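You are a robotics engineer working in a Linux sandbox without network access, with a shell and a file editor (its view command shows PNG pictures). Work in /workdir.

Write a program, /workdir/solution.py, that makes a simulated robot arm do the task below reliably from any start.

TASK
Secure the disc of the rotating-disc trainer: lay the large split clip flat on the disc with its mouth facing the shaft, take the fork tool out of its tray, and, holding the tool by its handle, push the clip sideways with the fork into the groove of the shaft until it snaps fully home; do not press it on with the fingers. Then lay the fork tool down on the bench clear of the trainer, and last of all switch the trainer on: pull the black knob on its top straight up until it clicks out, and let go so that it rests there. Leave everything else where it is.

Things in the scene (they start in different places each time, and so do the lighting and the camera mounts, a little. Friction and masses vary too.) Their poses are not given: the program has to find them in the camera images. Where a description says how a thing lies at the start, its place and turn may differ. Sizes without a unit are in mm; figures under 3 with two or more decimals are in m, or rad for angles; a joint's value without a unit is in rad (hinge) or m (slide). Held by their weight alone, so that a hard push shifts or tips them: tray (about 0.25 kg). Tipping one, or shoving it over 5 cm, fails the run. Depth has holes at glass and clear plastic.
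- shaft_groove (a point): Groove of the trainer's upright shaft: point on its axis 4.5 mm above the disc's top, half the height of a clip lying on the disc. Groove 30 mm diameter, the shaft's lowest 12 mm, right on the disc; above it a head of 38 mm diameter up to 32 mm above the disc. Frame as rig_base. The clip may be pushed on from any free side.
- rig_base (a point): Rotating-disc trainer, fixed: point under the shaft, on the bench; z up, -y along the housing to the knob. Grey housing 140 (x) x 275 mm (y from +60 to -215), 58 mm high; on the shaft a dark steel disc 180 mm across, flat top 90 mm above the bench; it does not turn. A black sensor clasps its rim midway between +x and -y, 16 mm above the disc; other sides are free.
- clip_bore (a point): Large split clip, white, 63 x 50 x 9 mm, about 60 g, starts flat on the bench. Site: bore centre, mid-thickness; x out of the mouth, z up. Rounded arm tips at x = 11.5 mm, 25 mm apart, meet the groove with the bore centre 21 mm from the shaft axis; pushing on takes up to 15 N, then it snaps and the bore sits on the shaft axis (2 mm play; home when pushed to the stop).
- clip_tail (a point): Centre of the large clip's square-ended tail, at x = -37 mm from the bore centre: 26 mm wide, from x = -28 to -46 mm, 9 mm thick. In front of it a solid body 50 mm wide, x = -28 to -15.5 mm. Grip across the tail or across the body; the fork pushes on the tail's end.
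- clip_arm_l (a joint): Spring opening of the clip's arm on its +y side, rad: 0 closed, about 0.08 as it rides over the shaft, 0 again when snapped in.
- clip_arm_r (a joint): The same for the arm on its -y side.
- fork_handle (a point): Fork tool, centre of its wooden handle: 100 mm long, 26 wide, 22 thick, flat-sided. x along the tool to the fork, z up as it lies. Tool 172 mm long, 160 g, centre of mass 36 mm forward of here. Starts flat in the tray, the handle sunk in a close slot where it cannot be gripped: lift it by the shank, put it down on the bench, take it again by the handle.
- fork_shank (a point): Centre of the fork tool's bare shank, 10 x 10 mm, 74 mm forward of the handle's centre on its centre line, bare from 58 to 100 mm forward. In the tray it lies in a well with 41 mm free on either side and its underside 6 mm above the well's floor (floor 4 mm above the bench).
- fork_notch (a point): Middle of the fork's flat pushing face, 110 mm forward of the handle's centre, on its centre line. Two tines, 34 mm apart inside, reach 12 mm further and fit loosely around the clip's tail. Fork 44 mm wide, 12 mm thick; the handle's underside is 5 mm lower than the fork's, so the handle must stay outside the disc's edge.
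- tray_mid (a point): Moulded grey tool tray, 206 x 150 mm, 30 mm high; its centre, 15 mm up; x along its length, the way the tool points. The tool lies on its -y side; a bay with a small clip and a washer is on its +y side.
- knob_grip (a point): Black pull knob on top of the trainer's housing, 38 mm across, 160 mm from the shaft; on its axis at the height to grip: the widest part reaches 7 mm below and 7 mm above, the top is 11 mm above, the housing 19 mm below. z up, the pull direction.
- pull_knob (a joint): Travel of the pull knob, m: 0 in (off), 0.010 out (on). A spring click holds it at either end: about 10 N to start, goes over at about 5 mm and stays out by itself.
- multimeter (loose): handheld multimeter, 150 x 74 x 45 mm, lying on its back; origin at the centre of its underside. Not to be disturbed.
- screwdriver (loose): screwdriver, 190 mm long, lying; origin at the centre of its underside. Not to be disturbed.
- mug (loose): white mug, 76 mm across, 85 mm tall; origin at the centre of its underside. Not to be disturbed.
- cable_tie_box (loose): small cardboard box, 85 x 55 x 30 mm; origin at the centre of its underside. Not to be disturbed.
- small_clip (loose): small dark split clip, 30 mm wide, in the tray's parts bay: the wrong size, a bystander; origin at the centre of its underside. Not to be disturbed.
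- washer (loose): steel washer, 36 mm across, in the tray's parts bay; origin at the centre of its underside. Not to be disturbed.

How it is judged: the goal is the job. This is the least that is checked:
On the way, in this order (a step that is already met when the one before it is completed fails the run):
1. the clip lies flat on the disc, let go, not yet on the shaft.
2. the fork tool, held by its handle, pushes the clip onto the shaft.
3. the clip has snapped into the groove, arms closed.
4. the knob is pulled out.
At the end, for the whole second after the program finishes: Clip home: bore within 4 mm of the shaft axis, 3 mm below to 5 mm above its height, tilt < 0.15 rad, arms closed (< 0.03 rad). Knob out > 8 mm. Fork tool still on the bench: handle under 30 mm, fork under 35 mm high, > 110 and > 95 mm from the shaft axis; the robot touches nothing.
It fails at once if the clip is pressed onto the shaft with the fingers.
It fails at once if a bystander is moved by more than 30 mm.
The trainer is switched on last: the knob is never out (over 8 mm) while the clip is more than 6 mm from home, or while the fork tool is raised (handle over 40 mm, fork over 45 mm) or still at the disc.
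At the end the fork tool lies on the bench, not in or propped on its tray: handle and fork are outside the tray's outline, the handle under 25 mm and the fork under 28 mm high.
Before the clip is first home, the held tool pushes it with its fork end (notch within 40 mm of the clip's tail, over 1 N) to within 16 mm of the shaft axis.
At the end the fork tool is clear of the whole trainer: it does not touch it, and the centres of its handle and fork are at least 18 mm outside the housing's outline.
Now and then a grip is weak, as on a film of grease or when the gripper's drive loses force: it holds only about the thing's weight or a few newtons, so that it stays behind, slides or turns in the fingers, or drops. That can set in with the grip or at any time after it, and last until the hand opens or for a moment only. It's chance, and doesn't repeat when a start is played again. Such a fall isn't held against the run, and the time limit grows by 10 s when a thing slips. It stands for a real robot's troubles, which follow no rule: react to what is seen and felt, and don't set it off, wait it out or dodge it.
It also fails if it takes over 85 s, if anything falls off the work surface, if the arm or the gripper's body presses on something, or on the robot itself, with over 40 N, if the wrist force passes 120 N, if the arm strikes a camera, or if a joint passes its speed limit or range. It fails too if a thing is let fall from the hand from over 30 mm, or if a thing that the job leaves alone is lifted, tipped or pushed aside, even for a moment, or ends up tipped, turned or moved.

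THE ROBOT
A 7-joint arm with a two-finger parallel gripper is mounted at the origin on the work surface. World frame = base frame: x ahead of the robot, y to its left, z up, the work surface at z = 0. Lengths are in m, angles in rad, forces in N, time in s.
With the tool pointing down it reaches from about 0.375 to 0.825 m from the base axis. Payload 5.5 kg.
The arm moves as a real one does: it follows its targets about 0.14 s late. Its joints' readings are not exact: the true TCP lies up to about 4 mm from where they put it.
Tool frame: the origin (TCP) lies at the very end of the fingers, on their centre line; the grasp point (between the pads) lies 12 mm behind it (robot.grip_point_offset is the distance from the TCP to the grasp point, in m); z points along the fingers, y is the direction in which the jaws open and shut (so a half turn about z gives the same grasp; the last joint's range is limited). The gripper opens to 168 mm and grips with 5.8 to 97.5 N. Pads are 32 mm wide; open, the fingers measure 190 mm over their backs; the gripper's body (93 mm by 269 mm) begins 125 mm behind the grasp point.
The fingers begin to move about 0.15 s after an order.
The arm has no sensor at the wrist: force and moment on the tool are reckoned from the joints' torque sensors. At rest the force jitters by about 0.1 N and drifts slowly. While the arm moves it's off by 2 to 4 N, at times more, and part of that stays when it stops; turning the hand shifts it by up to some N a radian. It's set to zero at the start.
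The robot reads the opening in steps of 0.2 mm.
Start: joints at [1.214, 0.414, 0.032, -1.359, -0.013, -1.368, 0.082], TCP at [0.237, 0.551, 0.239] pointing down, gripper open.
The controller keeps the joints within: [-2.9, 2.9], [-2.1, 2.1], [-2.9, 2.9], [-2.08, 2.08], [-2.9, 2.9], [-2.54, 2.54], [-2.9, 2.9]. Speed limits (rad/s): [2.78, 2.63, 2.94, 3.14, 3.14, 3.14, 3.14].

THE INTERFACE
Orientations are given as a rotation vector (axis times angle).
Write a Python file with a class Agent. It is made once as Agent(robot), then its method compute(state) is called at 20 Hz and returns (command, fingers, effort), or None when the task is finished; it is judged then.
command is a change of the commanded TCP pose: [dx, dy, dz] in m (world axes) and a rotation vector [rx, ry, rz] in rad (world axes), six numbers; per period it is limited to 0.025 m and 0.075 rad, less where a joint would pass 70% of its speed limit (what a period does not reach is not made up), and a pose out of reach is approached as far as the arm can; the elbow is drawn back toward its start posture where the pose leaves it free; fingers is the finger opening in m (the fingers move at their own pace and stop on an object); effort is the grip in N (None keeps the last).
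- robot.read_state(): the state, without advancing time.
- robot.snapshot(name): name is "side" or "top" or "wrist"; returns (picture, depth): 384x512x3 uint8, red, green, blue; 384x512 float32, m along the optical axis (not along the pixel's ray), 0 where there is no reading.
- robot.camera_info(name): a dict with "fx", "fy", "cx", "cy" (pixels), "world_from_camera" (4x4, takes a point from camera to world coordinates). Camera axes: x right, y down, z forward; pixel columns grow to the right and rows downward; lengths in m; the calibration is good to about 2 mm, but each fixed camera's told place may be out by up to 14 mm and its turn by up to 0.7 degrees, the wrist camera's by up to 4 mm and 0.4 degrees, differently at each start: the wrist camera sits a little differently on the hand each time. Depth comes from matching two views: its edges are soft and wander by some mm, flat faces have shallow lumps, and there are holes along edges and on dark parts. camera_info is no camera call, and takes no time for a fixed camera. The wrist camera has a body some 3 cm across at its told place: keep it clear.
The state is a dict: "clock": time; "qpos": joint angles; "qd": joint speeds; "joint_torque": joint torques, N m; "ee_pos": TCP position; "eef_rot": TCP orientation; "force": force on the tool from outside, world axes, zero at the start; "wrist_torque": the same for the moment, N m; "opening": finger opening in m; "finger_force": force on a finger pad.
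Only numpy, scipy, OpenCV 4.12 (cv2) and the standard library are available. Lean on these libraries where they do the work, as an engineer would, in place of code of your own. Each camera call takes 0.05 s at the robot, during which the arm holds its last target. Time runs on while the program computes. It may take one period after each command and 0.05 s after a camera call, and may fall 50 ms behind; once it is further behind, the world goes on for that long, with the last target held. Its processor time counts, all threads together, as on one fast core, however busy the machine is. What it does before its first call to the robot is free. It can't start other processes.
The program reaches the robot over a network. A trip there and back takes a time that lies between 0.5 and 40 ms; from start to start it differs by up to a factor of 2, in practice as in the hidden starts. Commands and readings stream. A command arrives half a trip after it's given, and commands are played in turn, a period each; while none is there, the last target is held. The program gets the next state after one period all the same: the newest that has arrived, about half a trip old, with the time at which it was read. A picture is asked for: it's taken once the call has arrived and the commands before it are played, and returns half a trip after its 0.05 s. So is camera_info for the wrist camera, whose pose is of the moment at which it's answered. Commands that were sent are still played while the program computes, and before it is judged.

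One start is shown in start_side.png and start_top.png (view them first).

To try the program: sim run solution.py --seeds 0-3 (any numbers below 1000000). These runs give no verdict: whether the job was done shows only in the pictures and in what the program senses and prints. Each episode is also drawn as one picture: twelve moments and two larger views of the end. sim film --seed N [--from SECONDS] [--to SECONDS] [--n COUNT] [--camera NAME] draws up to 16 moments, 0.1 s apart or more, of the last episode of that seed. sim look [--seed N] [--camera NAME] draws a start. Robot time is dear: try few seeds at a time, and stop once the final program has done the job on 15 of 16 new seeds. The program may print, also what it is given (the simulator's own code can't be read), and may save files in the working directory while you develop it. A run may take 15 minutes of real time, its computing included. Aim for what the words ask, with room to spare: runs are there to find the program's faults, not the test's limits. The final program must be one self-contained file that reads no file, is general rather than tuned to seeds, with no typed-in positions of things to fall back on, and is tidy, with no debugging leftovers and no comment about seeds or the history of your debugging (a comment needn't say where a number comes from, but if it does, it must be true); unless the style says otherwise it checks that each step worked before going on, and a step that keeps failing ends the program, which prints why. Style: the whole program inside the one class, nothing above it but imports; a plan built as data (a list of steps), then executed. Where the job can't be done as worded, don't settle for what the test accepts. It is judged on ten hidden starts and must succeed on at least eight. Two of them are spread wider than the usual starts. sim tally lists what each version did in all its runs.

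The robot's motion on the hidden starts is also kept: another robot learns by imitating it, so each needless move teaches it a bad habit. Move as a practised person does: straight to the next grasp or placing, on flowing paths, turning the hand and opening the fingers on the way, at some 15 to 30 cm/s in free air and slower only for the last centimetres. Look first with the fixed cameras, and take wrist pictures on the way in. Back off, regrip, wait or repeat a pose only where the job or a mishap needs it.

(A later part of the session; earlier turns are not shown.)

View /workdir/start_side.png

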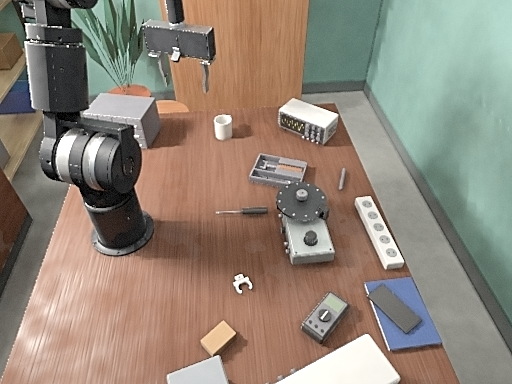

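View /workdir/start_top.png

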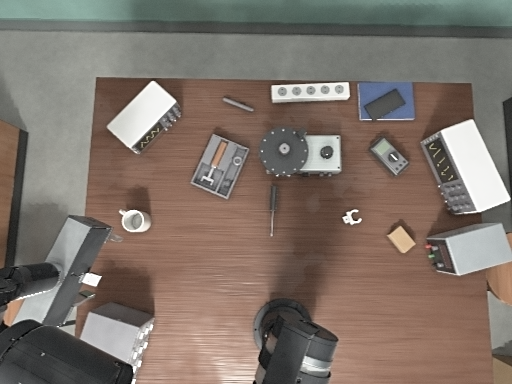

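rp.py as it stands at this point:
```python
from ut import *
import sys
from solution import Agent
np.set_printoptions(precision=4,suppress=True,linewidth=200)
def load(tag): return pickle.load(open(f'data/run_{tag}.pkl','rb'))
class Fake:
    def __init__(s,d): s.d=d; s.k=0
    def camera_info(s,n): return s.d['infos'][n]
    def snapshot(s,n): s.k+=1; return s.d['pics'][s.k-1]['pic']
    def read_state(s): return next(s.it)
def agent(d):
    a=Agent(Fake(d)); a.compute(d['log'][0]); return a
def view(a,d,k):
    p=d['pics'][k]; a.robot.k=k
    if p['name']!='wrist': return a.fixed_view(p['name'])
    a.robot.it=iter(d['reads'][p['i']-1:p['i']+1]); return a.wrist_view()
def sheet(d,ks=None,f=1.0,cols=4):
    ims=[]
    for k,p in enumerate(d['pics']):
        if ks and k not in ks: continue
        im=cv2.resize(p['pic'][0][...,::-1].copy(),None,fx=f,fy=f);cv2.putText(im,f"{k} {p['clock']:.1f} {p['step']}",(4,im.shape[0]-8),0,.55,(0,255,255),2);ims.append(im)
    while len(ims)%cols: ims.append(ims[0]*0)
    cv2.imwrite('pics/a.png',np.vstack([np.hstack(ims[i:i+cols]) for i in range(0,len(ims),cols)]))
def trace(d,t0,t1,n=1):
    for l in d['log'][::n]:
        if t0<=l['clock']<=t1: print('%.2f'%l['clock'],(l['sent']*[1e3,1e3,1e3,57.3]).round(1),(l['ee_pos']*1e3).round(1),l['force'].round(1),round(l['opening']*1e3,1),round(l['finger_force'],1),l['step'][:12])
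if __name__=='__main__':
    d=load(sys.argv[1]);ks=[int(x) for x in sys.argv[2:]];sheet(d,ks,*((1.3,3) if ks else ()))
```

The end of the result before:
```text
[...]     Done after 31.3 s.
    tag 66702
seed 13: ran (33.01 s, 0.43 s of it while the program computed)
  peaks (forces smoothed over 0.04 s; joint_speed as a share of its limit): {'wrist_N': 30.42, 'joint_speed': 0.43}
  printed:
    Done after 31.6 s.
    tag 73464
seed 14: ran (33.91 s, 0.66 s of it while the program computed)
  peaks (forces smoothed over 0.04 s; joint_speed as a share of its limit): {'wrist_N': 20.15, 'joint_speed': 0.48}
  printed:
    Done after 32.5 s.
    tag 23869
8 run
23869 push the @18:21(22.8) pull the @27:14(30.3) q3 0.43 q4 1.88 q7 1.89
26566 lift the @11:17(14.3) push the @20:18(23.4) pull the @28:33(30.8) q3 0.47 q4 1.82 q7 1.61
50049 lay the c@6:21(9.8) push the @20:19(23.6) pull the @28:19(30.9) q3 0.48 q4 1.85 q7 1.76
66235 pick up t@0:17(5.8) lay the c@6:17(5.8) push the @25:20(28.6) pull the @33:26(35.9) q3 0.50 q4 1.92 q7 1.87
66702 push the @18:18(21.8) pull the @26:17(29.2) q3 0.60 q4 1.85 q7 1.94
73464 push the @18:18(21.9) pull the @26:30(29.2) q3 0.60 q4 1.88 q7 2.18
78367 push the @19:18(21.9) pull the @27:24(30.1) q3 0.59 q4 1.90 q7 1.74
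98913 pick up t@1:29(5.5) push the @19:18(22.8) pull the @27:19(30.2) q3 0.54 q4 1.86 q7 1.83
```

```bash
cd /workdir; python3 -c "
from rp import *
trace(load('98913'),4.9,6.1);print();trace(load('26566'),13,14.9);print();trace(load('26566'),30,32)
"; grep -h -E "rel shaft|knob \[" data/run_*.txt | awk '$1>9' | cut -c1-110; cat > sp.py <<'E'
from rp import *
im=np.full((1000,2000,3),255,np.uint8)
for j,tag in enumerate(sys.argv[1:]):
    L=load(tag)['log'];t=np.array([l['clock'] for l in L]);p=np.array([l['ee_pos'] for l in L]);k=np.r_[True,np.diff(t)>0.01];t=t[k];p=p[k]
    v=np.linalg.norm(np.gradient(p,t,axis=0),axis=1);y0=330*(j+1);o=np.array([l['opening'] for l in L])[k]
    yaw=np.unwrap([np.arctan2(*R.from_rotvec(l['eef_rot']).as_matrix()[[1,0],0]) for l in L])[k]
    for s in range(40): cv2.line(im,(s*52,y0-320),(s*52,y0),(230,230,230))
    for a,c in((v,(0,0,255)),(p[:,2],(255,0,0)),(o,(0,160,0)),(yaw*.04+.15,(0,0,0))): cv2.polylines(im,[np.int32(np.c_[t*52,y0-a*1000])],False,c,1,cv2.LINE_AA)
cv2.imwrite('pics/a.png',im)
E
python3 sp.py 66235 26566 98913
```

View /workdir/pics/a.png

```text
4.94 [ 437.6 -195.6    0.1  -75.7] [ 438.1 -195.2    6.1] [2.2 0.9 0.1] 68.0 0.0 pick up the 
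4.99 [ 437.6 -195.6   -0.1  -75.7] [ 438.1 -195.1    4.2] [ 1.6  0.4 -0.6] 68.0 0.0 pick up the 
5.04 [ 437.6 -195.6   -0.2  -75.7] [ 438.1 -194.8    2.7] [ 2.2 -0.3 -0.1] 68.0 0.0 pick up the 
5.09 [ 437.6 -195.6   -0.2  -75.7] [ 438.  -194.7    1.6] [ 2.   0.6 -0.2] 68.0 0.0 pick up the 
5.14 [ 437.6 -195.6   -0.2  -75.7] [ 437.9 -194.9    0.9] [2.  0.  0.6] 68.0 0.0 pick up the 
5.19 [ 437.6 -195.6   -0.2  -75.7] [ 437.8 -195.1    0.4] [ 1.7  0.1 -0.2] 68.0 0.0 pick up the 
5.24 [ 437.6 -195.6   -0.2  -75.7] [ 437.6 -195.2    0. ] [1.8 0.1 0.2] 68.0 0.0 pick up the 
5.29 [ 437.6 -195.6   -0.2  -75.7] [ 437.4 -195.2   -0.4] [ 1.8  0.1 -0.1] 68.0 0.0 pick up the 
5.34 [ 437.6 -195.6   -0.2  -75.7] [ 437.2 -195.2   -0.7] [ 4.3  3.2 19.2] 68.0 9.7 pick up the 
5.39 [ 437.6 -195.6   -0.2  -75.7] [ 437.2 -195.3   -0.7] [ 0.4  5.3 23. ] 68.0 11.6 pick up the 
5.44 [ 437.6 -195.6   -0.2  -75.7] [ 436.9 -195.3   -0.7] [-10.3  -0.9  17.9] 67.1 8.6 pick up the 
5.49 [ 437.6 -195.6   -0.2  -75.7] [ 436.  -195.8   -0.8] [-3.4  0.1 28.5] 60.8 14.2 pick up the 
5.54 [ 437.6 -195.6   -0.2  -75.7] [ 436.  -195.9   -0.7] [-2.6 -0.8 10.6] 51.3 5.0 pick up the 
5.59 [ 437.6 -195.6   -0.2  -75.7] [ 436.  -195.9   -0.7] [-2.9 -0.3 17.9] 49.8 27.3 pick up the 
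5.64 [ 437.6 -195.6   -0.2  -75.7] [ 436.  -195.9   -0.7] [-3.7 -1.  16.7] 49.8 26.9 pick up the 
5.69 [ 437.6 -195.6   -0.   -75.7] [ 436.  -195.9   -0.7] [-3.7 -0.9 17.5] 49.8 27.1 pick up the 
5.74 [ 437.6 -195.6    0.5  -75.7] [ 436.  -195.9   -0.7] [-3.7 -1.  17. ] 49.8 27.0 pick up the 
5.79 [ 437.6 -195.6    1.9  -75.7] [ 436.  -195.9   -0.7] [-3.6 -1.1 16.5] 49.8 26.8 pick up the 
5.84 [ 437.6 -195.6    4.4  -75.7] [ 436.  -195.9   -0.7] [-3.2 -1.6 11.8] 49.6 25.8 pick up the 
5.89 [ 437.6 -195.6    8.3  -75.7] [ 436.1 -195.8   -0.7] [ 0.  -0.8  0.9] 49.6 25.2 lay the clip
5.94 [ 437.8 -195.5   13.7  -75.7] [ 436.4 -195.5   -0.4] [ 2.1  1.2 -1. ] 49.6 25.0 lay the clip
5.99 [ 438.5 -194.8   20.4  -75.8] [ 437.2 -195.8    0.6] [ 2.2  0.9 -1.5] 49.6 25.0 lay the clip
6.04 [ 440.4 -192.9   28.   -76. ] [ 437.2 -196.1    2.7] [ 3.8 -0.2 -2.3] 49.6 25.0 lay the clip
6.09 [ 443.7 -189.6   36.   -76.4] [ 435.5 -195.4    5.8] [ 1.5 -0.1 -3.1] 49.6 25.0 lay the clip

13.03 [485.9 336.7  12.5   6.4] [485.6 337.   24.4] [-0.3  4.1 -1.3] 40.1 0.0 lift the too
13.07 [485.9 336.7  10.3   6.4] [485.5 337.2  21.6] [-2.4  4.5 -0.3] 40.1 0.0 lift the too
13.12 [485.9 336.7   8.4   6.4] [485.6 337.4  19. ] [-1.3  5.1 -0.4] 40.1 0.0 lift the too
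13.18 [485.9 336.7   6.9   6.4] [485.7 337.5  16.6] [-0.6  4.7 -0.6] 40.1 0.0 lift the too
13.22 [485.9 336.7   5.9   6.4] [485.9 337.4  14.3] [-0.4  4.6 -0.8] 40.1 0.0 lift the too
13.28 [485.9 336.7   5.4   6.4] [486.  337.3  12.1] [-0.8  3.7 -0.9] 40.1 0.0 lift the too
13.32 [485.9 336.7   5.2   6.4] [486.  337.1  10.1] [-1.   4.1  0.1] 40.1 0.0 lift the too
13.38 [485.9 336.7   5.1   6.4] [485.9 337.    8.4] [-1.   3.1  0.1] 40.1 0.0 lift the too
13.43 [485.9 336.7   5.1   6.4] [485.9 336.8   7.1] [-1.2  4.  -0.3] 40.1 0.0 lift the too
13.47 [485.9 336.7   5.1   6.4] [485.9 336.8   6.3] [-0.9  3.9 -0.1] 40.1 0.0 lift the too
13.53 [485.9 336.7   5.1   6.4] [485.9 336.8   5.9] [-1.3  3.5  0.3] 40.1 0.0 lift the too
13.57 [485.9 336.7   5.1   6.4] [486.  336.9   5.8] [-1.1  4.   0.7] 40.1 0.0 lift the too
13.62 [485.9 336.7   5.1   6.4] [486.1 336.9   5.7] [-1.3  4.2  0.9] 40.1 0.0 lift the too
13.68 [485.9 336.7   5.1   6.4] [486.1 336.9   5.6] [-1.3  4.4  0.5] 40.1 0.0 lift the too
13.72 [485.9 336.7   5.1   6.4] [486.1 336.9   5.5] [-1.6  4.4  0.3] 40.1 0.0 lift the too
13.78 [485.9 336.7   5.1   6.4] [486.  336.9   5.4] [-1.5  4.5  0.4] 39.7 0.0 lift the too
13.82 [485.9 336.7   5.1   6.4] [485.9 336.8   5.3] [-1.4  4.8  0.2] 33.9 0.0 lift the too
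13.88 [485.9 336.7   5.1   6.4] [485.9 336.8   5.2] [-1.2  4.7  0.1] 24.9 0.0 lift the too
13.93 [485.9 336.7   5.1   6.4] [485.9 336.7   5.1] [-1.3  4.9  0.2] 14.5 0.0 lift the too
13.97 [485.9 336.7   5.1   6.4] [485.8 336.7   5. ] [-1.8  4.6  2.5] 9.7 60.0 lift the too
14.03 [485.9 336.7   5.1   6.4] [485.8 336.7   5. ] [-2.2  5.   4.9] 9.7 60.0 lift the too
14.07 [485.9 336.7   5.2   6.4] [485.8 336.7   4.9] [-3.3  4.8  7. ] 9.7 60.0 lift the too
14.12 [485.9 336.7   5.7   6.4] [485.8 336.7   4.9] [-3.9  4.7  9.4] 9.7 60.0 lift the too
14.18 [485.9 336.7   6.8   6.4] [485.8 336.7   4.8] [-4.6  4.5 11.4] 9.7 60.0 lift the too
14.22 [485.9 336.7   8.8   6.4] [485.8 336.7   4.8] [-5.5  4.2 13.4] 9.7 60.0 lift the too
14.28 [485.9 336.7  11.8   6.4] [485.8 336.7   4.7] [-6.7  3.5 15.1] 9.7 60.0 lift the too
14.32 [485.9 336.7  15.7   6.4] [485.9 336.8   4.9] [-4.3  3.8  8.7] 9.7 60.0 lift the too
14.38 [485.9 336.7  20.2   6.4] [486.2 336.9   5.3] [-0.6  4.5 -3.1] 9.7 60.0 lift the too
14.43 [485.9 336.7  25.1   6.4] [486.3 337.1   6.3] [ 0.4  4.9 -3.4] 9.7 60.0 lift the too
14.47 [485.9 336.7  30.1   6.4] [485.2 336.2   8.3] [-0.1  6.  -3.6] 9.7 60.0 lift the too
14.53 [485.9 336.7  35.1   6.4] [483.8 335.1  11.3] [-1.8  3.7 -4.5] 9.7 60.0 lift the too
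14.57 [485.9 336.7  40.    6.4] [483.4 334.8  15.7] [-1.8  3.8 -3.7] 9.7 60.0 lift the too
14.62 [485.9 336.7  44.6   6.4] [484.  335.2  21.1] [-0.7  3.9 -3.6] 9.7 60.0 lift the too
14.68 [486.  336.6  48.7   6.4] [485.  335.9  27. ] [-1.8  3.9 -2.5] 9.7 60.0 put the tool
14.87 [486.6 336.2  52.2   6.5] [487.3 337.9  44.8] [-1.5  5.3 -2.5] 9.7 60.0 put the tool

30.03 [ 641.4 -106.9   63.6   86.6] [ 641.7 -105.9   64.2] [ 0.9 -0.8  0.4] 66.0 0.0 pull the kno
30.08 [ 641.4 -106.9   63.6   86.6] [ 641.8 -105.8   64.2] [ 0.8 -0.7  0.9] 66.0 0.0 pull the kno
30.13 [ 641.4 -106.9   63.6   86.6] [ 641.8 -105.6   64.1] [ 1.2 -0.4  0.9] 66.0 0.0 pull the kno
30.18 [ 641.4 -106.9   63.6   86.6] [ 641.8 -105.5   64.1] [ 1.2 -0.5  0.7] 65.6 0.0 pull the kno
30.23 [ 641.4 -106.9   63.6   86.6] [ 641.7 -105.4   64. ] [ 1.1 -0.5  0.7] 60.0 0.0 pull the kno
30.28 [ 641.4 -106.9   63.6   86.6] [ 641.7 -105.3   63.9] [ 1.  -0.4  0.4] 50.8 0.0 pull the kno
30.33 [ 641.4 -106.9   63.6   86.6] [ 641.7 -105.2   63.9] [ 1.3 -0.5  0.8] 40.6 0.0 pull the kno
30.38 [ 641.4 -106.9   63.6   86.6] [ 640.6 -105.2   63.7] [-5.2  3.4 22.2] 37.2 24.9 pull the kno
30.43 [ 641.4 -106.9   63.6   86.6] [ 640.5 -105.2   63.7] [-5.7  3.6 24. ] 37.2 24.9 pull the kno
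30.48 [ 641.4 -106.9   63.6   86.6] [ 640.6 -105.2   63.7] [-6.9  3.7 24.6] 37.2 24.9 pull the kno
30.53 [ 641.3 -106.8   63.7   86.6] [ 640.6 -105.2   63.7] [-8.   3.7 25.5] 37.2 24.9 pull the kno
30.58 [ 641.3 -106.8   64.    86.6] [ 640.6 -105.2   63.7] [-8.9  4.  26.5] 37.2 24.9 pull the kno
30.63 [ 641.3 -106.7   64.6   86.6] [ 640.6 -105.2   63.7] [-9.7  4.2 27.4] 37.2 24.9 pull the kno
30.68 [ 641.2 -106.5   65.5   86.6] [ 640.6 -105.2   63.7] [-10.5   4.4  28.4] 37.2 24.9 pull the kno
30.73 [ 641.1 -106.4   66.6   86.6] [ 640.6 -105.2   63.7] [-11.3   4.3  29. ] 37.2 24.9 pull the kno
30.78 [ 641.  -106.1   67.9   86.6] [ 640.6 -105.2   63.7] [-12.2   4.4  29.8] 37.2 24.9 pull the kno
30.83 [ 640.9 -105.9   69.3   86.6] [ 640.6 -105.1   63.6] [-13.2   4.   30. ] 37.2 24.9 pull the kno
30.88 [ 640.8 -105.7   70.7   86.7] [ 640.6 -105.1   63.8] [-9.7  2.1 18.6] 37.2 24.9 pull the kno
30.93 [ 640.7 -105.5   71.8   86.7] [ 640.6 -105.1   64. ] [-6.  -1.7 -2.9] 37.2 25.0 pull the kno
30.98 [ 640.6 -105.3   72.6   86.7] [ 640.5 -105.1   64.2] [-2.9 -3.4 -9.5] 37.2 25.0 pull the kno
31.03 [ 640.6 -105.2   73.2   86.7] [ 640.5 -105.    64.8] [-0.4 -4.2 -9.1] 37.2 25.0 pull the kno
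31.08 [ 640.6 -105.2   73.5   86.7] [ 640.4 -105.    65.6] [ 3.5 -5.6 -7.8] 37.2 25.0 pull the kno
31.13 [ 640.6 -105.2   73.7   86.7] [ 640.4 -105.    66.8] [ 4.5 -6.9 -5.5] 37.2 25.0 pull the kno
31.18 [ 640.6 -105.2   73.7   86.7] [ 640.4 -105.    68. ] [ 5.4 -6.5 -2.9] 37.2 25.0 pull the kno
31.23 [ 640.6 -105.2   73.7   86.7] [ 640.4 -105.    69.2] [ 4.3 -6.2 -0.6] 37.2 25.0 pull the kno
31.28 [ 640.6 -105.2   73.7   86.7] [ 640.4 -105.    70. ] [ 3.7 -6.7  1.3] 37.2 25.0 pull the kno
31.33 [ 640.6 -105.2   73.7   86.7] [ 640.4 -105.    70.5] [ 3.2 -6.2  1.6] 37.2 25.0 pull the kno
31.38 [ 640.6 -105.2   73.7   86.7] [ 640.4 -105.    70.7] [ 3.4 -5.8  2.1] 37.2 25.0 pull the kno
31.43 [ 640.6 -105.2   73.7   86.7] [ 640.4 -105.    70.8] [ 3.5 -6.2  2.1] 37.2 25.0 pull the kno
31.48 [ 640.6 -105.2   73.7   86.7] [ 640.4 -105.1   70.8] [ 3.5 -6.1  2. ] 37.2 25.0 pull the kno
31.53 [ 640.6 -105.2   73.7   86.7] [ 640.4 -105.    70.7] [ 3.5 -5.9  2. ] 37.2 25.0 pull the kno
31.58 [ 640.6 -105.2   73.7   86.7] [ 640.4 -105.    70.7] [ 3.5 -6.   2. ] 37.2 25.0 pull the kno
31.63 [ 640.6 -105.2   73.7   86.7] [ 640.4 -105.    70.8] [ 3.3 -5.9  2.1] 37.2 25.0 pull the kno
31.68 [ 640.6 -105.2   73.7   86.7] [ 640.5 -105.1   70.7] [ 3.4 -5.9  2.1] 37.2 25.0 pull the kno
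31.73 [ 640.6 -105.2   73.7   86.7] [ 640.5 -105.    70.7] [ 3.3 -5.9  2.1] 37.2 25.0 pull the kno
31.78 [ 640.6 -105.2   73.7   86.7] [ 640.4 -105.    70.7] [ 3.2 -5.9  2. ] 37.2 25.0 pull the kno
31.83 [ 640.6 -105.2   73.7   86.7] [ 640.5 -105.    70.7] [ 3.1 -6.   2. ] 37.2 25.0 pull the kno
31.88 [ 640.6 -105.2   73.7   86.7] [ 640.5 -105.    70.7] [ 3.  -6.   1.9] 37.2 25.0 pull the kno
31.93 [ 640.6 -105.2   73.7   86.7] [ 640.5 -105.    70.7] [ 2.9 -6.1  1.9] 37.2 25.0 pull the kno
31.98 [ 640.6 -105.2   73.7   86.7] [ 640.5 -105.    70.7] [ 2.9 -6.   1.7] 37.2 25.0 pull the kno
9.14 clip [0.6421 0.0259 0.0971 4.4491] 0.0057 0.9513 rel shaft [ 0.0347  0.0009 -0.0091  1.8341]
27.19 clip [ 0.6344 -0.0066  0.0968  4.4488] 0.0134 0.9401 rel shaft [-0.0003  0.0002 -0.0088  1.8344]
27.99 knob [ 0.6654 -0.1611  0.0889  1.3187] 0.0006
32.54 knob [ 0.6672 -0.1618  0.0999  1.3187] 0.0106
10.22 clip [0.6129 0.0813 0.0964 4.6331] 0.0077 0.9394 rel shaft [ 0.0335  0.0016 -0.0089  1.65  ]
27.82 clip [0.6124 0.0484 0.0963 4.6521] 0.0123 0.9384 rel shaft [ 0.0004  0.0002 -0.0088  1.6311]
28.68 knob [ 0.6414 -0.1069  0.0886  1.5106] 0.0004
33.23 knob [ 0.6409 -0.1071  0.0994  1.5106] 0.0105
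10.12 clip [0.6033 0.041  0.0971 4.6235] 0.0115 0.9446 rel shaft [ 0.0353  0.0022 -0.0086  1.6597]
27.93 clip [0.6033 0.0048 0.0971 4.6437] 0.0048 0.9371 rel shaft [ 0.0003  0.0003 -0.0087  1.6395]
28.77 knob [ 0.5891 -0.151   0.09    1.5083] 0.0003
32.75 knob [ 0.5892 -0.1524  0.1002  1.5083] 0.0102
9.28 clip [0.6162 0.024  0.0971 4.8004] 0.0144 0.9366 rel shaft [ 0.0348  0.0008 -0.0089  1.4827]
32.94 clip [ 0.6206 -0.0097  0.0969  4.8   ] 0.0174 0.9371 rel shaft [-0.0003  0.0004 -0.0087  1.4832]
33.77 knob [ 0.6259 -0.1662  0.09    1.6693] 0.0003
37.76 knob [ 0.6263 -0.1668  0.1001  1.6693] 0.0105
26.21 clip [0.6083 0.0452 0.097  4.5544] 0.0099 0.9322 rel shaft [-0.0003 -0.     -0.0087  1.7288]
27.06 knob [ 0.6024 -0.1128  0.0892  1.4178] 0.0004
31.26 knob [ 0.6033 -0.1132  0.1004  1.4178] 0.0106
26.27 clip [0.6363 0.0378 0.097  4.9825] 0.0136 0.9404 rel shaft [ 0.      0.0001 -0.0088  1.3007]
27.11 knob [ 0.6344 -0.1187  0.0896  1.8547] 0.0003
31.64 knob [ 0.6345 -0.1202  0.0999  1.8547] 0.0103
9.34 clip [0.6374 0.0201 0.0971 4.6294] 0.0064 0.9474 rel shaft [ 0.0341  0.0013 -0.0089  1.6538]
27.14 clip [ 0.6371 -0.0134  0.097   4.6464] 0.0067 0.9390 rel shaft [ 0.0005 -0.0004 -0.0089  1.6368]
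28.00 knob [ 0.6643 -0.1685  0.089   1.5036] 0.0005
32.55 knob [ 0.6643 -0.1692  0.1001  1.5036] 0.0106
9.15 clip [0.6451 0.0149 0.0951 4.5383] 0.0100 0.9375 rel shaft [ 0.0363  0.001  -0.0088  1.7449]
27.18 clip [ 0.6412 -0.019   0.0947  4.5443] 0.0101 0.9418 rel shaft [ 0.0003 -0.0003 -0.0087  1.7388]
28.02 knob [ 0.6332 -0.178   0.0879  1.1467] 0.0004
32.35 knob [ 0.6334 -0.1793  0.0981  1.1467] 0.0104
```

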